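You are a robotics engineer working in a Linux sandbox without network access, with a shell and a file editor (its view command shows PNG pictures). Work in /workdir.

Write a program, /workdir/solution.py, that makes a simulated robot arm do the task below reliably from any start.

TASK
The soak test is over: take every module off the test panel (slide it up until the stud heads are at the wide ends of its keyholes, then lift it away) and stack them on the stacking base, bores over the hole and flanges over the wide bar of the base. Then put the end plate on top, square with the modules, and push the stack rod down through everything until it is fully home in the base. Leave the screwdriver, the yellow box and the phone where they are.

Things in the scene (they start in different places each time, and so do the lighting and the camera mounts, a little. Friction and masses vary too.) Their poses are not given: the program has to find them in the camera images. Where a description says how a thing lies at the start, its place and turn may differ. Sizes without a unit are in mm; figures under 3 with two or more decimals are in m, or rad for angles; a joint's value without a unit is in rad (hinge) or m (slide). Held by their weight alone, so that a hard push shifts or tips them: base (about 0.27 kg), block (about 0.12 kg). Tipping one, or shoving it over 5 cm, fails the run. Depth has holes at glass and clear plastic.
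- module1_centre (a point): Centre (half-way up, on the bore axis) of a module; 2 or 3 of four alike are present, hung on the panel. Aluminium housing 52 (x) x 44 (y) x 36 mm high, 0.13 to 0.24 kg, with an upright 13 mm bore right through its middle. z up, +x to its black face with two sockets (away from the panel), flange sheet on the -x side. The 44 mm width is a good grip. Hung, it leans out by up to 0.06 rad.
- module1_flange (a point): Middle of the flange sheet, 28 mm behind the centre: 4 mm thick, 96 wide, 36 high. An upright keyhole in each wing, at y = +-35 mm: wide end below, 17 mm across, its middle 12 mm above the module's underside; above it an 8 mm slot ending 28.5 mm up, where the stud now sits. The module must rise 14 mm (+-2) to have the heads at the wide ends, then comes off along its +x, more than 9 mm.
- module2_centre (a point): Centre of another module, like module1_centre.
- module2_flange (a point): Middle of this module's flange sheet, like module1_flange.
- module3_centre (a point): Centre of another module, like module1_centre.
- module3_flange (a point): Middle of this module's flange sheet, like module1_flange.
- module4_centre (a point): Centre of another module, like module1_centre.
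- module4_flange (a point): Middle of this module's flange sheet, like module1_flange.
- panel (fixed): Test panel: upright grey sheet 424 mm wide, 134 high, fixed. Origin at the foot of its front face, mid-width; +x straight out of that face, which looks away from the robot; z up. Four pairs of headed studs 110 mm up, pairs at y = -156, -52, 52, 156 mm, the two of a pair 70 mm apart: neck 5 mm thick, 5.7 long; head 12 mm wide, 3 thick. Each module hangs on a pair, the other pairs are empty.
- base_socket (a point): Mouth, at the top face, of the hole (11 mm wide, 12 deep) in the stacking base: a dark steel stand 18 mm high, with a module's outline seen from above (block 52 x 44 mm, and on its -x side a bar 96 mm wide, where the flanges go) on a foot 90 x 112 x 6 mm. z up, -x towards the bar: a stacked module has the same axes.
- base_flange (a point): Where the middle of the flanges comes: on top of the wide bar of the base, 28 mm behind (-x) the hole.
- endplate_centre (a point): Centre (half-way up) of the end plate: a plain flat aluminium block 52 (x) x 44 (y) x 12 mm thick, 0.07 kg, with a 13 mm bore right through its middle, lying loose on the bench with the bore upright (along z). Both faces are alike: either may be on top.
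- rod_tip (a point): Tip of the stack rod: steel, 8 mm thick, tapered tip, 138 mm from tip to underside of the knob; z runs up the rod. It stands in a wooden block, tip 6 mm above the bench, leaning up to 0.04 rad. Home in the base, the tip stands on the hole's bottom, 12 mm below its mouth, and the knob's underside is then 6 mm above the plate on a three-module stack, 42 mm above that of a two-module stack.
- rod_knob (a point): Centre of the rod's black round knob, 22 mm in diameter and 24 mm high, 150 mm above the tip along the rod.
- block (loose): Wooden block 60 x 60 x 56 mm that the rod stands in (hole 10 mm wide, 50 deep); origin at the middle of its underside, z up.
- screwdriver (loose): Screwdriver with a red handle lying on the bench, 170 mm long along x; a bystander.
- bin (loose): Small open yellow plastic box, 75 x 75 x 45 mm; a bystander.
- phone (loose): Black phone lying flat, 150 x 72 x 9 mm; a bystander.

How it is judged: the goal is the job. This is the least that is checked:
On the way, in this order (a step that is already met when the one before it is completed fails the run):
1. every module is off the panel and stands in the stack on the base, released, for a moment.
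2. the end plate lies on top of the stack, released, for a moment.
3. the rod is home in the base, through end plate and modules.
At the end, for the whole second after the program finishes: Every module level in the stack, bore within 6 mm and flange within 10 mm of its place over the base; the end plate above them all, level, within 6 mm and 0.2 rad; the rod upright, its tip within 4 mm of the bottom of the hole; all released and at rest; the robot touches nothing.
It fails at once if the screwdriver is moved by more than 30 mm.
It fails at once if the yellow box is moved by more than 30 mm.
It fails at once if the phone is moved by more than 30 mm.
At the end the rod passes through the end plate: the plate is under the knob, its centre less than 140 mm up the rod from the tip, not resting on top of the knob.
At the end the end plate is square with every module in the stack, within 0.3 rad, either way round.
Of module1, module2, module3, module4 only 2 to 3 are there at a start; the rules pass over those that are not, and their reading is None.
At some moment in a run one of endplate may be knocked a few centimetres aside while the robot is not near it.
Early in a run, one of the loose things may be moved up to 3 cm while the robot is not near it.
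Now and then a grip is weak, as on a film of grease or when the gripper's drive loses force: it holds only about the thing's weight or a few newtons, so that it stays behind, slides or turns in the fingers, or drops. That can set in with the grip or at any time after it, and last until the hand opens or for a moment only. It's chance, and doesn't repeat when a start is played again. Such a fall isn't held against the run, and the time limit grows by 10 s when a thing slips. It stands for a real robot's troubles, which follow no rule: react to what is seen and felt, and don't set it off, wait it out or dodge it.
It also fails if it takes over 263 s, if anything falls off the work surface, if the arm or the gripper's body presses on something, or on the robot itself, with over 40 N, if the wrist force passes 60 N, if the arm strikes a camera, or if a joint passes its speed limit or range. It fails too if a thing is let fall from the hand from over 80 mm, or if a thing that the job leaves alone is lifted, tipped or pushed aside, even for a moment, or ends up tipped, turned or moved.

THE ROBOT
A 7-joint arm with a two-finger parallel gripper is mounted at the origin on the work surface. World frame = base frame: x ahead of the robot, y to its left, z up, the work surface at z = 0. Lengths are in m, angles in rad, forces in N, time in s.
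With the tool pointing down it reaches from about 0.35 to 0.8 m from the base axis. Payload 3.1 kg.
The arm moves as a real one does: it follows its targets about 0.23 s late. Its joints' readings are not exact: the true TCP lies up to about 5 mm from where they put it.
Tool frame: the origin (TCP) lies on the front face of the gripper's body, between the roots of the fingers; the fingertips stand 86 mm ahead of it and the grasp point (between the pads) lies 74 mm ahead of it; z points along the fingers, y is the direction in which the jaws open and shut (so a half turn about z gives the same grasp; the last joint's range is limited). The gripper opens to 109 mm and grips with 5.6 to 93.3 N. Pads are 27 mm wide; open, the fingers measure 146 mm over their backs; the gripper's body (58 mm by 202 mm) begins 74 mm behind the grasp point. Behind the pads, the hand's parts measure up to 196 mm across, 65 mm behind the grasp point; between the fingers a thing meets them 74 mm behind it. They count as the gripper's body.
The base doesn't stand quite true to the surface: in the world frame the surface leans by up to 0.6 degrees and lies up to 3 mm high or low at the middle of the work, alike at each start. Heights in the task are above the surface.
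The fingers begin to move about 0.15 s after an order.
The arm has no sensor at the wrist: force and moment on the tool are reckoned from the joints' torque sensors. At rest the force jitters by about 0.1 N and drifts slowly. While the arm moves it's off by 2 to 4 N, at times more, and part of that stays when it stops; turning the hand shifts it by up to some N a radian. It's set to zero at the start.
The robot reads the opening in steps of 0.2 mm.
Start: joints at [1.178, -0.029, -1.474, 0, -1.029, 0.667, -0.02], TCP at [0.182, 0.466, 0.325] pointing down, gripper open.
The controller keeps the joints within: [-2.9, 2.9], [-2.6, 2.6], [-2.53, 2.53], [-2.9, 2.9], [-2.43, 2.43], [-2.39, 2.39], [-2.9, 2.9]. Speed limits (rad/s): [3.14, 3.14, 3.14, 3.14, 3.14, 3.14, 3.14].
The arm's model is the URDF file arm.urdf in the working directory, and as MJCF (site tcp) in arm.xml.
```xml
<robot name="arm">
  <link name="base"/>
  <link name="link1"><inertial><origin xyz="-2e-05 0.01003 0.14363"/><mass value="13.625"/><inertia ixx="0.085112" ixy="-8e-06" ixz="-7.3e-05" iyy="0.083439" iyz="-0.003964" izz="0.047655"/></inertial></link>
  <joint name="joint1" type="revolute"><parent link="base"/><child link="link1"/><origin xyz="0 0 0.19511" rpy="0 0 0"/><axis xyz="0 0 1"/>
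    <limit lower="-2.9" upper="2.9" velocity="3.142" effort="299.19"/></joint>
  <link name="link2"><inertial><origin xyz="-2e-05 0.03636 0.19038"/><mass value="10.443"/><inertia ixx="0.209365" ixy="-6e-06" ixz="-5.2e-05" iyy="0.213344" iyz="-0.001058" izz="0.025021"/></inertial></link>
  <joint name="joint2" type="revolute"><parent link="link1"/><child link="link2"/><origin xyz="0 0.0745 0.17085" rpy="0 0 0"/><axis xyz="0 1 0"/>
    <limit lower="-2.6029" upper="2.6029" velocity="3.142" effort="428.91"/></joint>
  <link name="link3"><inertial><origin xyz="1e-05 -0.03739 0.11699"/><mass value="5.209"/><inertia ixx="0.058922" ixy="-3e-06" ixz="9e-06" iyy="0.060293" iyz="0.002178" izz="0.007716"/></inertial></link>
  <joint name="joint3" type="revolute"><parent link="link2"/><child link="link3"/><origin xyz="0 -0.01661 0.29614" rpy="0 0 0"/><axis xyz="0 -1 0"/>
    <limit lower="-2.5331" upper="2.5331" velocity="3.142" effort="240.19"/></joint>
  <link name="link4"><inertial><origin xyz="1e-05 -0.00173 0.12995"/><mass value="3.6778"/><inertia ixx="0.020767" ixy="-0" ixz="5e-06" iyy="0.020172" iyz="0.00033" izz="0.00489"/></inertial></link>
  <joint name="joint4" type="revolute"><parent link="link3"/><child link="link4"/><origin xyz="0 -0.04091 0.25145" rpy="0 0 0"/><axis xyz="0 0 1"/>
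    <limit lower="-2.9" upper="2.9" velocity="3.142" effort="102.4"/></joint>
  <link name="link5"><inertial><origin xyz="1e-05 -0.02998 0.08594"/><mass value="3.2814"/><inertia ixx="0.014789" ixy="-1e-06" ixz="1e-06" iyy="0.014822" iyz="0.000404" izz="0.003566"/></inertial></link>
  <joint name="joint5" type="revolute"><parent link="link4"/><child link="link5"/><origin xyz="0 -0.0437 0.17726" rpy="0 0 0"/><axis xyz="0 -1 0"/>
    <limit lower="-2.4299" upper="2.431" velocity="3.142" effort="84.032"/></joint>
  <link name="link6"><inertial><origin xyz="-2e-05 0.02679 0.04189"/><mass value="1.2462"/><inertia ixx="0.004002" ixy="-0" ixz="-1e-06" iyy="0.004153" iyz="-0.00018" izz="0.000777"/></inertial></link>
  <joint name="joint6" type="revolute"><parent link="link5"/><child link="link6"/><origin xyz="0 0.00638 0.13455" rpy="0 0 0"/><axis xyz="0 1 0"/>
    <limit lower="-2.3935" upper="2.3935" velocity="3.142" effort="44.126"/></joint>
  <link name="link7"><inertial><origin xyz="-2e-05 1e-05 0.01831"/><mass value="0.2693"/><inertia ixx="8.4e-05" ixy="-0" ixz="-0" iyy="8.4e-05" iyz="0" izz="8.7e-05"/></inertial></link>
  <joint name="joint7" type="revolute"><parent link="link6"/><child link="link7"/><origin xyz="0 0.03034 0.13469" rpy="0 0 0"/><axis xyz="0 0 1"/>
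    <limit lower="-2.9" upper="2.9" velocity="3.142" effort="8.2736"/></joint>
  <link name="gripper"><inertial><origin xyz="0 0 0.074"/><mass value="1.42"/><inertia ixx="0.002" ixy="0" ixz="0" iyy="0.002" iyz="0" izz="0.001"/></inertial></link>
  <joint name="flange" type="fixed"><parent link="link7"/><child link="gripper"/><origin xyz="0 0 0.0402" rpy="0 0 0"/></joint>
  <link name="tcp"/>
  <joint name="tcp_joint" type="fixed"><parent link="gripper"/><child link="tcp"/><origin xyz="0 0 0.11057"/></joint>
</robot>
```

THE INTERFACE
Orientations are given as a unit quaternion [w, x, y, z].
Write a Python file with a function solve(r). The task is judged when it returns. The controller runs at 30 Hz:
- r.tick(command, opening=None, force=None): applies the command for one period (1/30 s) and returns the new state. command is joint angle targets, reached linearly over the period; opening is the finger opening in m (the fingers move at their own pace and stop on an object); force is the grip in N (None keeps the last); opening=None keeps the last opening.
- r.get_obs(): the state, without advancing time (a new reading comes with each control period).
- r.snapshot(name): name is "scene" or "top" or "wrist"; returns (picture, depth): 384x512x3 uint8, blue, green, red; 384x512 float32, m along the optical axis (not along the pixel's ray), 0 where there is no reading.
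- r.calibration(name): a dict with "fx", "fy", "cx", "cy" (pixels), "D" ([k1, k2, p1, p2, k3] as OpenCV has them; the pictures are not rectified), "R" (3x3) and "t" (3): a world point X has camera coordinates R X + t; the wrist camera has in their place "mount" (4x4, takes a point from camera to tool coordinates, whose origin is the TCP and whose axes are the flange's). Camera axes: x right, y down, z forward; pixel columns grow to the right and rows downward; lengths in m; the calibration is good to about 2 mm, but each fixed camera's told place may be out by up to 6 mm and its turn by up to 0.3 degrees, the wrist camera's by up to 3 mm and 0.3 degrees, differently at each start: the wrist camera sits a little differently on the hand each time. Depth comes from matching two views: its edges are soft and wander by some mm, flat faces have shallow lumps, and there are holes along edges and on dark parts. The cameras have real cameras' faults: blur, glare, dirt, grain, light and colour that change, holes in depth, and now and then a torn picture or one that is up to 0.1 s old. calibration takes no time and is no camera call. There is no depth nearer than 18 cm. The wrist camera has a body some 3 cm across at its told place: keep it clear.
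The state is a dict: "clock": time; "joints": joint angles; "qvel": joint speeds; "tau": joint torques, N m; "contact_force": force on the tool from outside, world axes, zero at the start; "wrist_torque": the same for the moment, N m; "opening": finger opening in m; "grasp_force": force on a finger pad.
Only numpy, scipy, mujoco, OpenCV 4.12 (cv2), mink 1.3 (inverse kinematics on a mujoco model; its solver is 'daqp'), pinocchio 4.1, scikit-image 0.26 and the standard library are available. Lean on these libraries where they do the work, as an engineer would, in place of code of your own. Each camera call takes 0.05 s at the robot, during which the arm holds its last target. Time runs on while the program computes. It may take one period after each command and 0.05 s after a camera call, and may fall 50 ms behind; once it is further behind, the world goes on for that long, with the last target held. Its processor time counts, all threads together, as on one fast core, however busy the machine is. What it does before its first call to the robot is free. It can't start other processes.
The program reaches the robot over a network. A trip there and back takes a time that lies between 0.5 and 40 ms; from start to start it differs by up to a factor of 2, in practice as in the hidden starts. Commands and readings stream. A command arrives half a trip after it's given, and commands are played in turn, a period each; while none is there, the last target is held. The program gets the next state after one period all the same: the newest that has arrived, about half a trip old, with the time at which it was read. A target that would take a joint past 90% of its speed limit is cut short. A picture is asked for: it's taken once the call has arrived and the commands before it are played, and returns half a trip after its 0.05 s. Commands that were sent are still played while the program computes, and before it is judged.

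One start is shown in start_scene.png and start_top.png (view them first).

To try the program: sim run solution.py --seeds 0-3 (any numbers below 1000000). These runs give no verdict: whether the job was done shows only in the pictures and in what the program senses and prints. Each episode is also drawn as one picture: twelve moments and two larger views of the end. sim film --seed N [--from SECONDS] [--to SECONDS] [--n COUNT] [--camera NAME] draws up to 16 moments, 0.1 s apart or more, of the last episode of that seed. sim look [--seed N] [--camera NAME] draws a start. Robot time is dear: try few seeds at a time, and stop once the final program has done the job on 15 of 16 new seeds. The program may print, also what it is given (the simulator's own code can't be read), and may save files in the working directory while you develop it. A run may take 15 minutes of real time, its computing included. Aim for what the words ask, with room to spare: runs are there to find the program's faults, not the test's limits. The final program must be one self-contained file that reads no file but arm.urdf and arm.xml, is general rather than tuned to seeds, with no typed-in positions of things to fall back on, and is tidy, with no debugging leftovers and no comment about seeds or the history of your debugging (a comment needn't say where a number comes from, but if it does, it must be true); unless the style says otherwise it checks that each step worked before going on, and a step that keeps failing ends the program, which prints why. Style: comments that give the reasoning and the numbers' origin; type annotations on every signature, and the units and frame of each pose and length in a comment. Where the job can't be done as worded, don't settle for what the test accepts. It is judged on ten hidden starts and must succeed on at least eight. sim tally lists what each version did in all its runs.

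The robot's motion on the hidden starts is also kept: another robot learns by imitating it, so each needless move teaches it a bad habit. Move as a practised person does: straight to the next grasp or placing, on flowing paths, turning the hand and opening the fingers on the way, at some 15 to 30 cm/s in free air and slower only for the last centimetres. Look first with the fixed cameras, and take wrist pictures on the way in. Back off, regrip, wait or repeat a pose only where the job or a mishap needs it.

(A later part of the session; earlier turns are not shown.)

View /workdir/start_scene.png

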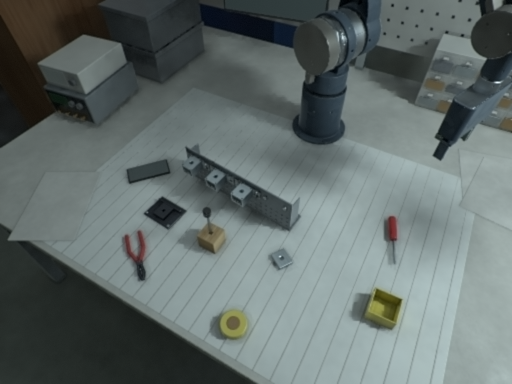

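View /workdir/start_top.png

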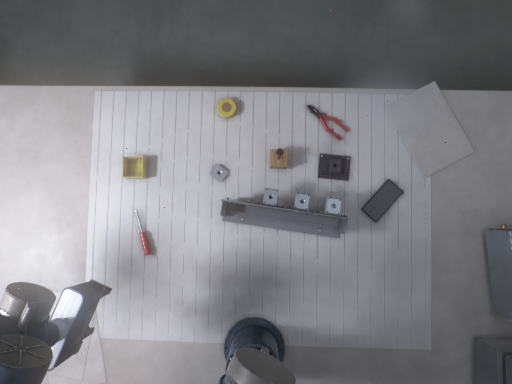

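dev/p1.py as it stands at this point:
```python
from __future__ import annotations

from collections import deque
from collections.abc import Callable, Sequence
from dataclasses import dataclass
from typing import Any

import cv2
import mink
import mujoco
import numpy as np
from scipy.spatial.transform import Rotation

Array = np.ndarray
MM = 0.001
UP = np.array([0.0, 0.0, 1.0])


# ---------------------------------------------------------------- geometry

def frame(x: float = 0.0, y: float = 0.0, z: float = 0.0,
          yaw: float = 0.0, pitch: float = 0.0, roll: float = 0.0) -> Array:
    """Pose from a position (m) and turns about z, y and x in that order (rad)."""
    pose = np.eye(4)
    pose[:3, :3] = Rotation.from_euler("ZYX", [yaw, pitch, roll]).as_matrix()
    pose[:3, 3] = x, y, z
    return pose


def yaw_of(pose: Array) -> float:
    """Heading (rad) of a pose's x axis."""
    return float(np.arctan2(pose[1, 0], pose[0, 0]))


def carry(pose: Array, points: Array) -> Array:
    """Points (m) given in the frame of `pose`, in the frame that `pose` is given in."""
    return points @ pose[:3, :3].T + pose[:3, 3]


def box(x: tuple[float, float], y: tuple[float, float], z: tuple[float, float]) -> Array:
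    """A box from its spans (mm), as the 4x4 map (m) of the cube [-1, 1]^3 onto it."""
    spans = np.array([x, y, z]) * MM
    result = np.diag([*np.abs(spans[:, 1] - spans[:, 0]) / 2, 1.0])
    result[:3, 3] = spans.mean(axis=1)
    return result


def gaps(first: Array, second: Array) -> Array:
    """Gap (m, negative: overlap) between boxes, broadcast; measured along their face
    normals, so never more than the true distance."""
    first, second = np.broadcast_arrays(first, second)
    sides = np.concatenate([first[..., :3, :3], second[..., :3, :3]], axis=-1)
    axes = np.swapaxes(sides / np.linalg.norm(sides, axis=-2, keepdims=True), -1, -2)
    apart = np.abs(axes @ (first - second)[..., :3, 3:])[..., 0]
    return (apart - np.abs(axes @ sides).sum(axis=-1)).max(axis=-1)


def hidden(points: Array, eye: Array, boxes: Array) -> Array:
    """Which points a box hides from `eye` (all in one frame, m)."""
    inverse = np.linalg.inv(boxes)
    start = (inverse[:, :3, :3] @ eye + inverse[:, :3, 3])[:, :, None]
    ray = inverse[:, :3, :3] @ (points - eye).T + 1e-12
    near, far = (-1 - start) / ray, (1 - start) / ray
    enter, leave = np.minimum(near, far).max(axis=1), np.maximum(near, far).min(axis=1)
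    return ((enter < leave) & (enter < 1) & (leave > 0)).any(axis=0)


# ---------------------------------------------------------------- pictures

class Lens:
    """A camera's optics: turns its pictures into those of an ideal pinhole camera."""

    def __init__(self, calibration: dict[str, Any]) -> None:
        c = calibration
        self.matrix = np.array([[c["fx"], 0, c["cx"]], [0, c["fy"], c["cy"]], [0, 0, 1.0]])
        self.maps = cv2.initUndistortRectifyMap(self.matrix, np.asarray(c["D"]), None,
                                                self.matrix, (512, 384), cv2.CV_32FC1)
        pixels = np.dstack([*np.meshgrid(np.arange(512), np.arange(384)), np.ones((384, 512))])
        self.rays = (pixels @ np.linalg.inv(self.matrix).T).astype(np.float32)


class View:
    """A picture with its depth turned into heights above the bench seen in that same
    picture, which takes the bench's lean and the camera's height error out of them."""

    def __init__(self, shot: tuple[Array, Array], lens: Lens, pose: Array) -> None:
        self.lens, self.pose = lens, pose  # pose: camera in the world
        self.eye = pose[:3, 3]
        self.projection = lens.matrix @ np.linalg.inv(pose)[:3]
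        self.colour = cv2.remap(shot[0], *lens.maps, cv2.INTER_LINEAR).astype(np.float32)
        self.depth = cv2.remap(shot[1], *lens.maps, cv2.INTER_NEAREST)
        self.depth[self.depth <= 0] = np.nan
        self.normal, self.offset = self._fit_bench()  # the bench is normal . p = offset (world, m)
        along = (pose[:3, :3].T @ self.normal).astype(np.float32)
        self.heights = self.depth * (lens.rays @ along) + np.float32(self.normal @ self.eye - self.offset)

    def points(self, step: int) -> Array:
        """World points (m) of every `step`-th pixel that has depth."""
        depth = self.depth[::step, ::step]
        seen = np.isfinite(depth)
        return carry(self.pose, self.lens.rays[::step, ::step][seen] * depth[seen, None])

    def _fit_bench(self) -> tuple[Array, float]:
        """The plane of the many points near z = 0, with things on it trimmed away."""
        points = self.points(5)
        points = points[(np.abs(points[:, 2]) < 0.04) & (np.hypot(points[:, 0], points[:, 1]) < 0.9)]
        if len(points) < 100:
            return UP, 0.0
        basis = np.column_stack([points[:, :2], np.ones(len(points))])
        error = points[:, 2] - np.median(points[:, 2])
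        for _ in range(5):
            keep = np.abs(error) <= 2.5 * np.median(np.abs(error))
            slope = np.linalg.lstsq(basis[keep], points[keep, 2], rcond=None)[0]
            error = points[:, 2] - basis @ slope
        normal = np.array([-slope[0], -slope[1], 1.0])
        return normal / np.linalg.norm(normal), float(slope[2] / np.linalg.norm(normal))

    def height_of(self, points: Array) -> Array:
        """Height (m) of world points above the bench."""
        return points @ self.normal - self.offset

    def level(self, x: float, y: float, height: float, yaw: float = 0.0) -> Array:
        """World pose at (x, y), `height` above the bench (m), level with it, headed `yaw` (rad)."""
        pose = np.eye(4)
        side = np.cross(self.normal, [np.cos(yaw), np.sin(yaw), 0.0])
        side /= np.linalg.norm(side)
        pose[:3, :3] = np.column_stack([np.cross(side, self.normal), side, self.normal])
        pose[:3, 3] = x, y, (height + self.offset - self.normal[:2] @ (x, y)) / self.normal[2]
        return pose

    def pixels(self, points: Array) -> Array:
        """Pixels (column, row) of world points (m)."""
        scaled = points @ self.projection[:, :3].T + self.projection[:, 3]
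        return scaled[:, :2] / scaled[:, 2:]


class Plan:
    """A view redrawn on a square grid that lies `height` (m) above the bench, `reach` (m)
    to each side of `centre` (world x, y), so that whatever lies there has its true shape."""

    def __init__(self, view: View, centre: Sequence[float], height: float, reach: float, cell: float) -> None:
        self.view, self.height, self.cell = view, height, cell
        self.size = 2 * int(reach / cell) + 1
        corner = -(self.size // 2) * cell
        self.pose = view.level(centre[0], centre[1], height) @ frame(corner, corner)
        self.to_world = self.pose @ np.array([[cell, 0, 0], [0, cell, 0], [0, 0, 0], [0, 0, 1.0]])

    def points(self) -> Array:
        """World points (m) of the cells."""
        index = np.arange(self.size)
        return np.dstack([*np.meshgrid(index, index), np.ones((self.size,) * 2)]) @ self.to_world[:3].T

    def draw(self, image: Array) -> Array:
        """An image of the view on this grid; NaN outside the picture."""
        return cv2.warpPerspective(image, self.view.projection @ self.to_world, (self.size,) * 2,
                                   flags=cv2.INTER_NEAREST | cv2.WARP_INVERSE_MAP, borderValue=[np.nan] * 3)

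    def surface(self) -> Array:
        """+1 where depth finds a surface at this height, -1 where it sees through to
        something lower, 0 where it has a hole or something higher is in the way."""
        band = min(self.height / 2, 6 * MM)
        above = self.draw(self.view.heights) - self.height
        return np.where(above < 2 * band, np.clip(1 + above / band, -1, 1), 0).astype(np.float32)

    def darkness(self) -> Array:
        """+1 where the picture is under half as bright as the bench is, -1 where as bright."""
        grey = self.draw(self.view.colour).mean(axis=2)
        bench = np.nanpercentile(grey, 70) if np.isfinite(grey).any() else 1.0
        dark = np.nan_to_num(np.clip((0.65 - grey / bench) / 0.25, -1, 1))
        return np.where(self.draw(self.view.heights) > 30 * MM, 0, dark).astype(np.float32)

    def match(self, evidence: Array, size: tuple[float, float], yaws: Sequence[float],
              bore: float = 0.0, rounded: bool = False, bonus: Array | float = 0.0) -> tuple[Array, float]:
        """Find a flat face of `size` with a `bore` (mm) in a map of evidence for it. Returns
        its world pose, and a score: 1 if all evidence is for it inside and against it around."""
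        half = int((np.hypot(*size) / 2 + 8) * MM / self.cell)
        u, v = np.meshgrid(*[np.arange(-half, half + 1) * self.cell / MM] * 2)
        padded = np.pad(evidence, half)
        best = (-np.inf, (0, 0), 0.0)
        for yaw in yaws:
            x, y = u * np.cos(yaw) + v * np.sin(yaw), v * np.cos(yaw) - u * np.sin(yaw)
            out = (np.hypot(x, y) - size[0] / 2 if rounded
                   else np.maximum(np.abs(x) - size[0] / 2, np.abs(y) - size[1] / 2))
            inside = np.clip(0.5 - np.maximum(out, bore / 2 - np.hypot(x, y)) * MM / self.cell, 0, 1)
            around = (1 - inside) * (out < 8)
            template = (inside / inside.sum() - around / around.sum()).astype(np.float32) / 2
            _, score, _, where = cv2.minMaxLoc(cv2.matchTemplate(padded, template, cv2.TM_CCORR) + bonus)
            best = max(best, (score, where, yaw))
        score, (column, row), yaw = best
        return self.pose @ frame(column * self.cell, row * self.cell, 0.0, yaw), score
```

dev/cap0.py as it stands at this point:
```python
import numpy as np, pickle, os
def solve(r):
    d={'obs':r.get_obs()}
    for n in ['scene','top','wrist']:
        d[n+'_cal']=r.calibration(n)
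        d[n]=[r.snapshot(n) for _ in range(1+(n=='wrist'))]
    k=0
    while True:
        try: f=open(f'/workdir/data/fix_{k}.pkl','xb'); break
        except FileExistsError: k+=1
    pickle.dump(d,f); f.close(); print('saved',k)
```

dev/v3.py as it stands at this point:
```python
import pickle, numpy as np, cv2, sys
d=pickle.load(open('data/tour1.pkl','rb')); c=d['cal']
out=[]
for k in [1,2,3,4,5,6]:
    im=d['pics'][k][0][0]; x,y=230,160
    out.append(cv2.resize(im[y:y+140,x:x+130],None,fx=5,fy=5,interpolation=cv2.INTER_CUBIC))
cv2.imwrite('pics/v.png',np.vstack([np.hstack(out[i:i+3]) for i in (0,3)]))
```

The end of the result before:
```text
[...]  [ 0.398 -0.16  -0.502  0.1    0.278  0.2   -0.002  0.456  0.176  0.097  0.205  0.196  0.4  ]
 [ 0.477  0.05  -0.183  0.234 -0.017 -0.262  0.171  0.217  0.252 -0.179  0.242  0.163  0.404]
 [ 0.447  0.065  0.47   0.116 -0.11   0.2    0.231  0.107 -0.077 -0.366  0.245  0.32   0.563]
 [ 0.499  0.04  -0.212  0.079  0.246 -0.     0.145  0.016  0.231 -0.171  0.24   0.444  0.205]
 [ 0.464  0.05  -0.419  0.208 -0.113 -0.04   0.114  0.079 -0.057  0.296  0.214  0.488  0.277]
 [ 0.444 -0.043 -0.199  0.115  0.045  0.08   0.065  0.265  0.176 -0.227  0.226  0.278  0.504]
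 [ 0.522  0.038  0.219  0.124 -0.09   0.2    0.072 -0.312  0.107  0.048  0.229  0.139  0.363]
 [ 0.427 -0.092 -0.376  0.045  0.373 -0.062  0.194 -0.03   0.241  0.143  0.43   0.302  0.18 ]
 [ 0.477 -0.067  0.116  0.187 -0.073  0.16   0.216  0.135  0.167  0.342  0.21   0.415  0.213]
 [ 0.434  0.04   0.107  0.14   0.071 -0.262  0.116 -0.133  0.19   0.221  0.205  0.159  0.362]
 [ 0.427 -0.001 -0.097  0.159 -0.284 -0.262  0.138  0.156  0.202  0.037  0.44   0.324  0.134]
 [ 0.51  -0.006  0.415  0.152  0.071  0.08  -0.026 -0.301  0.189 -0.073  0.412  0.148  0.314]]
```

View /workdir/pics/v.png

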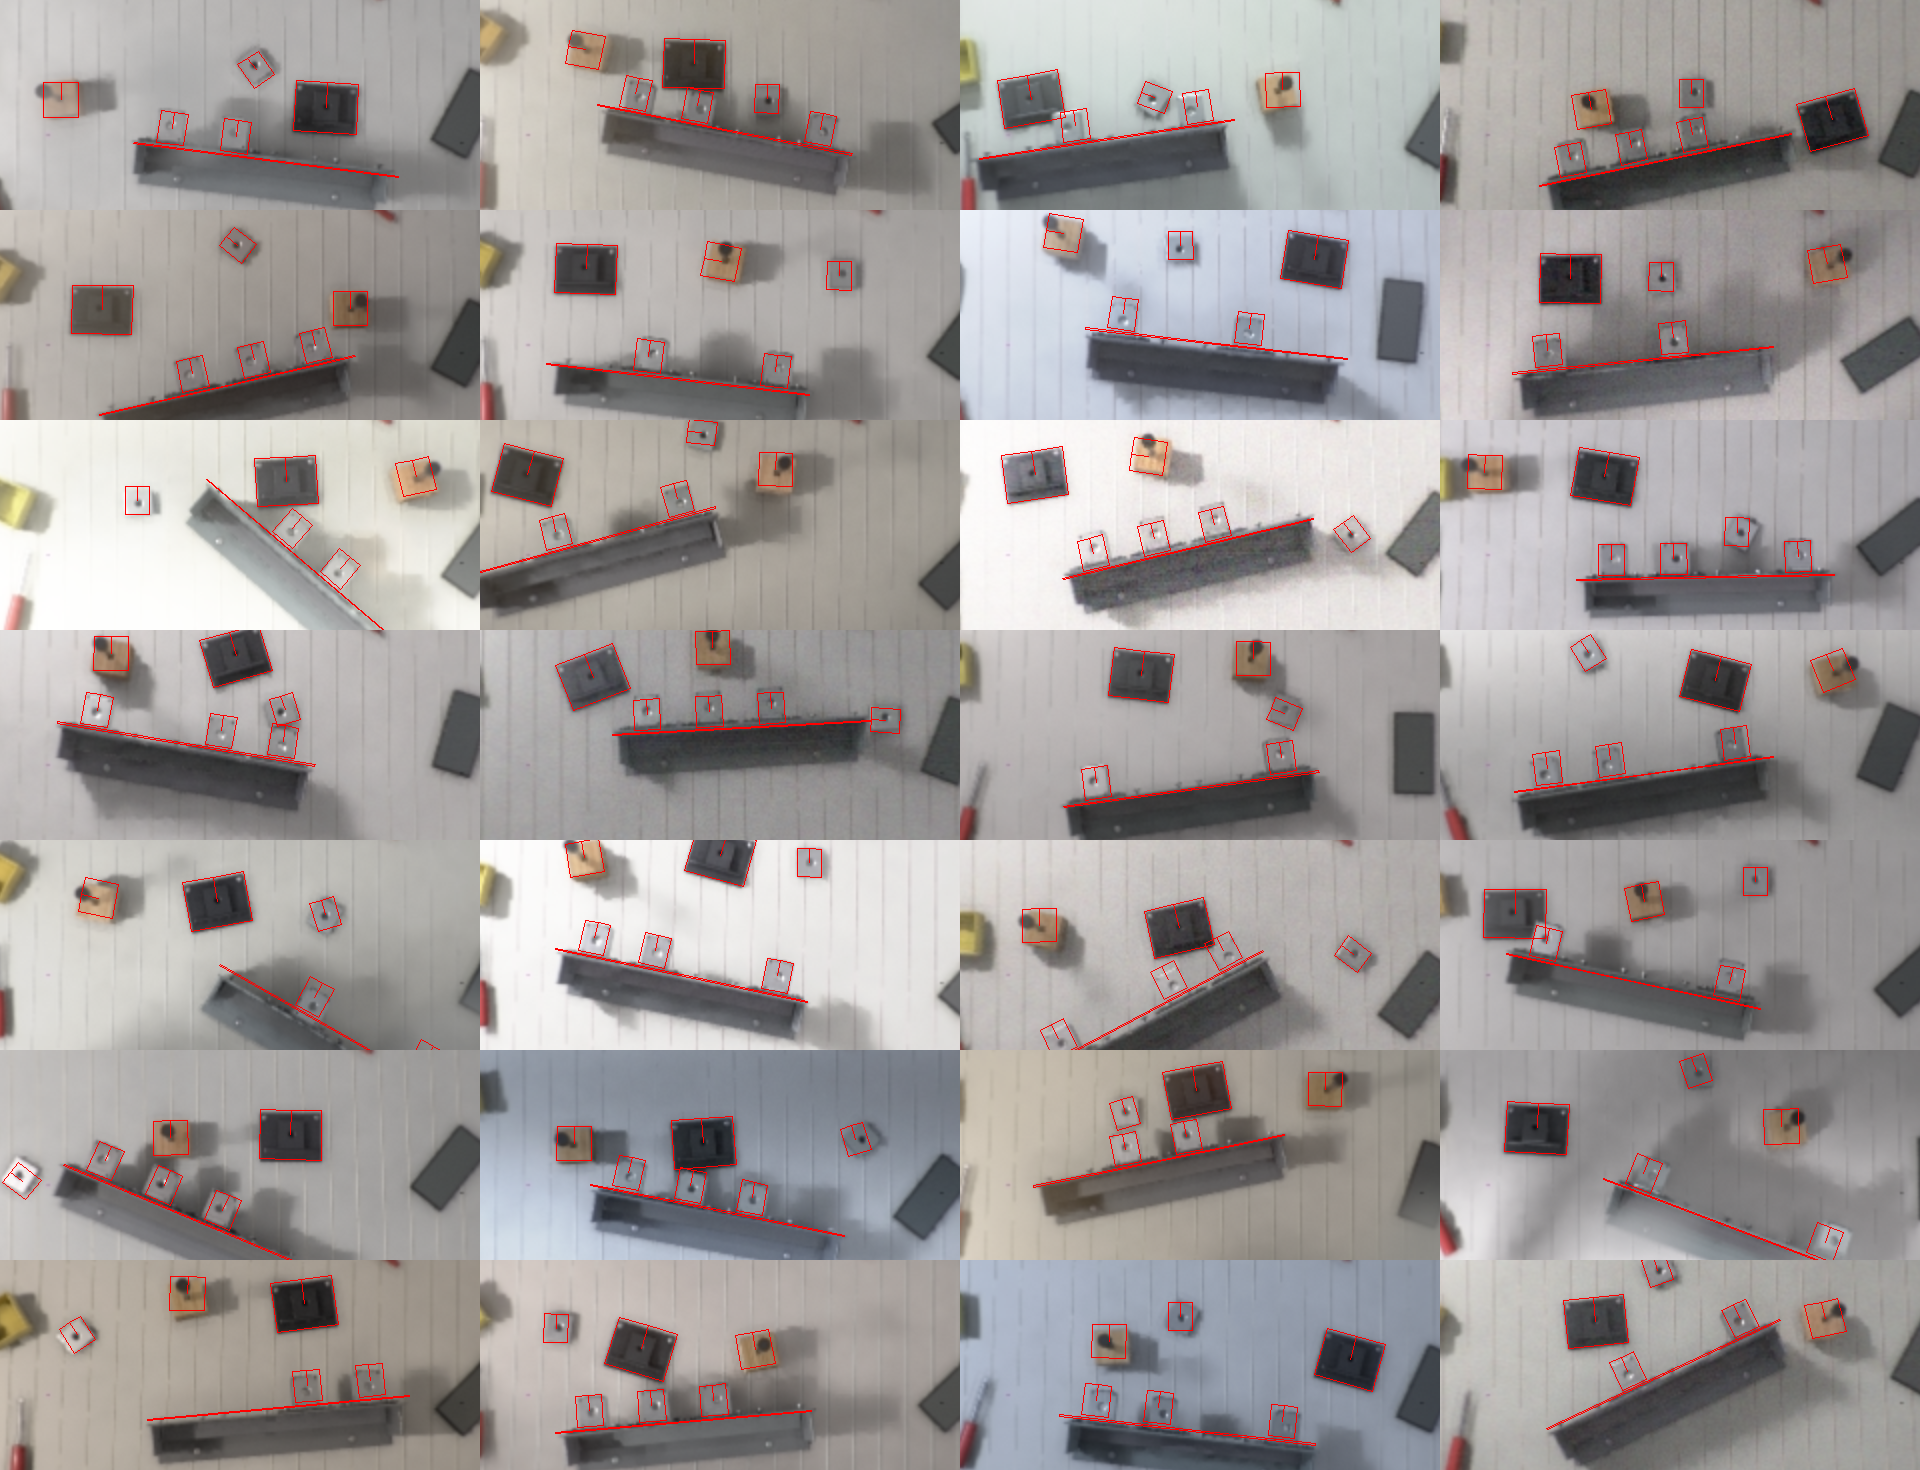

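```bash
cd /workdir; cat > dev/p3.py <<'E'


# ---------------------------------------------------------------- fitting a thing's edges to a picture
# An edge model is an array with a row per edge point: place (m) and direction in the thing's
# frame, then +1 if the picture is brighter to its right as the camera sees it, -1 if darker,
# 0 if either may be.

def line(start: Sequence[float], end: Sequence[float], sign: int = 0) -> Array:
    """Edge points about every 2 mm between two points (mm), short of the corners."""
    start, end = np.array(start, float), np.array(end, float)
    length = np.linalg.norm(end - start)
    count = max(2, int(length / 2))
    places = start + np.outer((np.arange(count) + 0.5) / count, end - start)
    return np.column_stack([places * MM, np.tile([*(end - start) / length, sign], (count, 1))])


def circle(centre: Sequence[float], radius: float, sign: int, count: int) -> Array:
    """Edge points around a circle about z (mm); sign +1 is a dark spot seen from above."""
    angle = np.arange(count) * 2 * np.pi / count
    cos, sin, zero = np.cos(angle), np.sin(angle), np.zeros(count)
    places = centre + radius * np.column_stack([cos, sin, zero])
    return np.column_stack([places * MM, -sin, cos, zero, zero + sign])


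def box_edges(spans: Sequence[tuple[float, float]], eye: Array, outline_only: bool = False) -> Array:
    """The edges of a box (spans in mm) that show from `eye` (m, same frame)."""
    facing = [(eye[i] < low * MM, eye[i] > high * MM) for i, (low, high) in enumerate(spans)]
    edges = []
    for along, i, j in ((0, 1, 2), (1, 2, 0), (2, 0, 1)):
        for a, b in np.ndindex(2, 2):
            if facing[i][a] != facing[j][b] or (facing[i][a] and not outline_only):
                ends = np.zeros((2, 3))
                ends[:, along], ends[:, i], ends[:, j] = spans[along], spans[i][a], spans[j][b]
                edges.append(line(*ends))
    return np.vstack(edges)


@dataclass
class Fit:
    """Result of an edge fit."""

    pose: Array  # world
    support: float  # share of the visible edge points at which the picture has an edge


def fit_edges(view: View, model: Callable[[Array], Array], pose: Array, spread: Sequence[float],
              screens: Array) -> Fit:
    """Shift a thing from the world `pose` until its edges lie on the picture's. `model` gives
    them for a camera position in the thing's frame. `spread` is how far it may be off along
    (mm) and about (mrad) its x, y, z; `screens` are world boxes that may hide parts of it."""
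    spread = np.array(spread) * MM
    edges = model(carry(np.linalg.inv(pose), view.eye))
    pixels = view.pixels(carry(pose, edges[:, :3]))
    inside = ((pixels > 8) & (pixels < (503, 375))).all(axis=1)
    edges = edges[inside & ~hidden(carry(pose, edges[:, :3]), view.eye, screens)]
    if len(edges) < 20:
        return Fit(pose, 0.0)
    places, directions, signs = edges[:, :3], edges[:, 3:6], edges[:, 6:]

    def moved(step: Array) -> Array:
        """The world pose after a step, given in units of `spread`."""
        change = np.eye(4)
        change[:3, :3], change[:3, 3] = cv2.Rodrigues(step[3:] * spread[3:])[0], step[:3] * spread[:3]
        return pose @ change

    def strength(at: Array, normals: Array) -> Array:
        """0 to 1: how clearly the picture has an edge at some pixels of each edge point.
        It saturates, so that a faint true edge counts nearly as much as a harsh shadow."""
        slopes = cv2.remap(view.slopes, at.astype(np.float32), None, cv2.INTER_LINEAR)
        normals = normals.astype(np.float32)
        light = slopes[..., 0] * normals[:, :1] + slopes[..., 1] * normals[:, 1:]
        warmth = slopes[..., 2] * normals[:, :1] + slopes[..., 3] * normals[:, 1:]
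        size = np.where(signs == 0, np.hypot(light, warmth), np.maximum(light * signs, 0))
        return size / (size + view.grain)

    def linearise(step: Array) -> tuple[Array, Array, Array]:
        """Pixels of the edge points, their normals, and how the pixels follow the step."""
        now = moved(step)
        at = view.pixels(carry(now, places))
        along = view.pixels(carry(now, places + 0.1 * MM * directions)) - at
        along /= np.linalg.norm(along, axis=1, keepdims=True)
        follow = [view.pixels(carry(moved(step + 0.01 * e), places)) - at for e in np.eye(6)]
        return at, np.column_stack([-along[:, 1], along[:, 0]]), np.stack(follow, axis=2) / 0.01

    # First try poses all over the spread, as the nearest edge is often the wrong one.
    step, random = np.zeros(6), np.random.default_rng(0)
    for scale in (1.0, 0.3):
        at, normals, follow = linearise(step)
        tries = np.vstack([np.zeros(6), random.normal(0, scale, (500, 6))])
        scores = strength(at[:, None] + np.swapaxes(follow @ tries.T, 1, 2), normals).mean(axis=0)
        step = step + tries[np.argmax(scores - 0.003 * np.sum((step + tries) ** 2 * (spread > 0), axis=1))]
    # Then Gauss-Newton on the distances to the nearest edges, with the spread as a prior.
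    offsets = np.linspace(-2, 2, 17)  # pixels
    for _ in range(4):
        at, normals, follow = linearise(step)
        profile = strength(at[:, None] + offsets[:, None] * normals[:, None], normals)
        peaks = (profile[:, 1:-1] >= profile[:, :-2]) & (profile[:, 1:-1] > profile[:, 2:])
        merit = profile[:, 1:-1] * peaks * np.exp(-offsets[1:-1] ** 2 / 4)
        errors = offsets[1:-1][merit.argmax(axis=1)]
        weights = merit.max(axis=1) ** 2 / (1 + (errors / 0.7) ** 2)
        rows = np.einsum("ni,nij->nj", normals, follow)
        step = step + np.linalg.solve(rows.T * weights @ rows + np.eye(6), rows.T @ (weights * errors) - step)
    return Fit(moved(step), float(np.mean((merit.max(axis=1) > 0.4) & (np.abs(errors) <= 0.75))))
E
python3 - <<'E'
s=open('/workdir/dev/p1.py').read()
s=s.replace("from typing import Any","from functools import cached_property\nfrom typing import Any")
s=s.replace('''    def points(self, step: int)''','''    @cached_property
    def slopes(self) -> Array:
        """Change per pixel, along columns and rows, of brightness and of red against blue."""
        smooth = cv2.GaussianBlur(self.colour, (0, 0), 0.7)
        channels = cv2.split(cv2.transform(smooth, np.array([[0.3, 0.4, 0.3], [-0.4, 0.0, 0.4]])))
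        return cv2.merge([cv2.Sobel(c, cv2.CV_32F, dx, 1 - dx, scale=1 / 8) for c in channels for dx in (1, 0)])

    @cached_property
    def grain(self) -> float:
        """The slope (grey levels a pixel) that an edge must have to stand out from the noise."""
        return 1.5 + 3 * float(np.median(np.abs(self.slopes[::7, ::7, 0])))

    def points(self, step: int)''')
open('/workdir/dev/p1.py','w').write(s)
E
cat > dev/t3.py <<'E'
import pickle,sys,time,glob
exec(open('dev/p1.py').read()+open('dev/p2.py').read()+open('dev/p3.py').read())
np.set_printoptions(linewidth=200,suppress=True,precision=2)
TOOL=np.diag([-1,1,-1,1.]); TOOL[2,3]=.074
def mk(p,op):
    h=op/2/MM; E=[]
    for s in (1,-1):
        E+=[line((p[0],s*(h+p[1]),-11),(p[0],s*(h+p[1]),25)),   # outer edge of the finger
            line((p[0],s*(h+10),p[2]),(p[0],s*(h+p[1]-1),p[2])),  # finger tip
            line((p[3],s*(h+1),-12),(p[3],s*(h+9),-12)),  # pad tip
            line((p[4],s*(h),-11),(p[4],s*(h),12)),   # far ridge
            line((-2,s*(h+p[5]),-12),(-10,s*(h+p[6]),-12))]
    return E
D=[pickle.load(open(f'data/fix_{k}.pkl','rb')) for k in range(28)]
L=Lens(D[0]['wrist_cal'])
V=[View(d['wrist'][0],L,TOOL@d['wrist_cal']['mount']) for d in D]
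V2=[View(d['wrist'][1],L,TOOL@d['wrist_cal']['mount']) for d in D]
none=np.array([box((500,501),(0,1),(0,1))])
p=np.array([13.5,18.5,-12,13,-13.5,5,0.])
from scipy.optimize import minimize
def score(p,F):
    E=np.vstack(mk(p,.1094)); tot=0
    for v,f in zip(V,F):
        a=v.pixels(carry(f.pose,E[:,:3])); b=v.pixels(carry(f.pose,E[:,:3]+1e-4*E[:,3:6]))-a; b/=np.linalg.norm(b,axis=1)[:,None]
        g=cv2.remap(v.slopes,a[None].astype(np.float32),None,cv2.INTER_CUBIC)[0]; s=abs(-g[:,0]*b[:,1]+g[:,1]*b[:,0]); tot+=(s/(s+3*v.grain)).mean()
    return -tot
for it in range(5):
    t=time.time()
    F=[fit_edges(v,lambda e:np.vstack(mk(p,.1094)),np.eye(4),[2,2,2,0,0,0],none) for v in V]
    t=(time.time()-t)/28
    o=np.array([f.pose[:3,3] for f in F])/MM
    print(p,o.mean(0),o.std(0),np.mean([f.support for f in F]),t)
    if it==4: break
    for f in F: f.pose[:3,3]-=o.mean(0)*MM*[1,0,1]
    for j in range(7):
        c=[(score(p+np.eye(7)[j]*d,F),d) for d in np.arange(-2,2.01,.1)]; p[j]+=min(c)[1]
F2=[fit_edges(v,lambda e:np.vstack(mk(p,.1094)),np.eye(4),[2,2,2,0,0,0],none) for v in V2]
out=[]
for v,f,g in zip(V,F,F2):
    print(f.pose[:3,3]/MM,g.pose[:3,3]/MM,round(f.support,2),round(v.grain,1))
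    big=cv2.resize(v.colour.astype(np.uint8),None,fx=4,fy=4,interpolation=cv2.INTER_CUBIC)
    for q in v.pixels(carry(f.pose,np.vstack(mk(p,.1094))[:,:3])): cv2.circle(big,tuple(((q+.5)*4-.5).round().astype(int)),1,(0,0,255),-1)
    out.append(np.hstack([big[215*4:300*4,135*4:215*4],big[215*4:300*4,370*4:460*4]]))
cv2.imwrite('pics/v.png',np.vstack([np.hstack(out[i:i+3]) for i in range(0,12,3)]))
E
python3 dev/t3.py
```

View /workdir/pics/v.png

```text
[ 13.5  18.5 -12.   13.  -13.5   5.    0. ] [-0.7   0.17 -0.11] [1.25 1.21 1.16] 0.770982142857143 0.054911792278289795
[ 12.7  18.2 -13.5  12.3 -13.3   6.    0. ] [0.03 0.15 0.07] [1.28 1.22 1.16] 0.9207317073170732 0.01958773817334856
[ 12.8  18.1 -13.3  12.3 -13.3   6.    0. ] [0.03 0.16 0.06] [1.28 1.22 1.16] 0.9220383275261324 0.018887034484318325
[ 12.8  18.1 -13.3  12.3 -13.3   6.    0. ] [0.03 0.16 0.06] [1.28 1.22 1.16] 0.9220383275261324 0.020328436579023088
[ 12.8  18.1 -13.3  12.3 -13.3   6.    0. ] [0.03 0.16 0.06] [1.28 1.22 1.16] 0.9220383275261324 0.019490650721958706
[-1.18 -0.84  0.82] [-1.19 -0.85  0.79] 0.9 2.3
[ 0.52 -0.09  0.62] [ 0.48 -0.13  0.56] 0.93 2.3
[-0.77  2.04 -0.08] [-0.76  2.03 -0.09] 0.91 2.4
[-1.92 -0.52 -0.65] [-1.89 -0.53 -0.66] 0.9 2.3
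[ 1.   -0.21 -2.48] [ 1.02 -0.21 -2.53] 0.89 2.4
[0.36 0.7  0.31] [0.35 0.69 0.28] 0.89 2.4
[ 2.52 -0.75 -1.66] [ 2.53 -0.74 -1.63] 0.98 2.3
[ 0.35 -0.95  1.73] [ 0.34 -0.97  1.66] 0.9 2.8
[-1.94 -1.07 -1.02] [-1.93 -1.07 -0.95] 0.94 2.4
[-0.38  1.09 -0.01] [-0.41  1.1   0.03] 0.93 2.5
[ 0.55 -1.37  0.19] [ 0.53 -1.37  0.24] 0.93 2.4
[-1.19  1.95 -1.86] [-1.2   1.95 -1.82] 0.91 2.4
[1.41 0.32 1.42] [1.4 0.3 1.4] 0.98 2.3
[ 0.45 -1.7   0.68] [ 0.46 -1.69  0.7 ] 0.94 2.3
[0.74 2.75 1.5 ] [0.73 2.74 1.47] 0.95 2.3
[-0.84 -0.73  0.15] [-0.84 -0.73  0.1 ] 0.9 2.6
[2.02 0.57 1.06] [2.02 0.57 1.08] 0.91 2.3
[-1.39 -0.43  1.47] [-1.39 -0.41  1.51] 0.93 2.3
[-1.13  0.42  1.22] [-1.14  0.41  1.37] 0.88 2.3
[-0.3   1.64 -0.68] [-0.28  1.66 -0.57] 0.99 2.4
[ 1.49 -0.28  0.29] [ 1.48 -0.3   0.3 ] 0.96 2.4
[ 0.51 -0.14  0.69] [ 0.54 -0.13  0.7 ] 0.88 2.4
[-0.41 -0.26  1.95] [-0.41 -0.26  1.96] 0.9 2.5
[-0.41 -0.53 -1.24] [-0.4  -0.53 -1.24] 0.85 2.4
[ 2.83  2.26 -1.44] [ 2.82  2.27 -1.53] 0.93 2.3
[ 0.69 -1.85 -1.39] [ 0.7  -1.85 -1.4 ] 0.9 2.4
[-2.03  0.74  0.15] [-2.05  0.75  0.2 ] 0.94 2.4
[-0.73  1.83 -0.05] [-0.73  1.84 -0.01] 0.96 2.3
```

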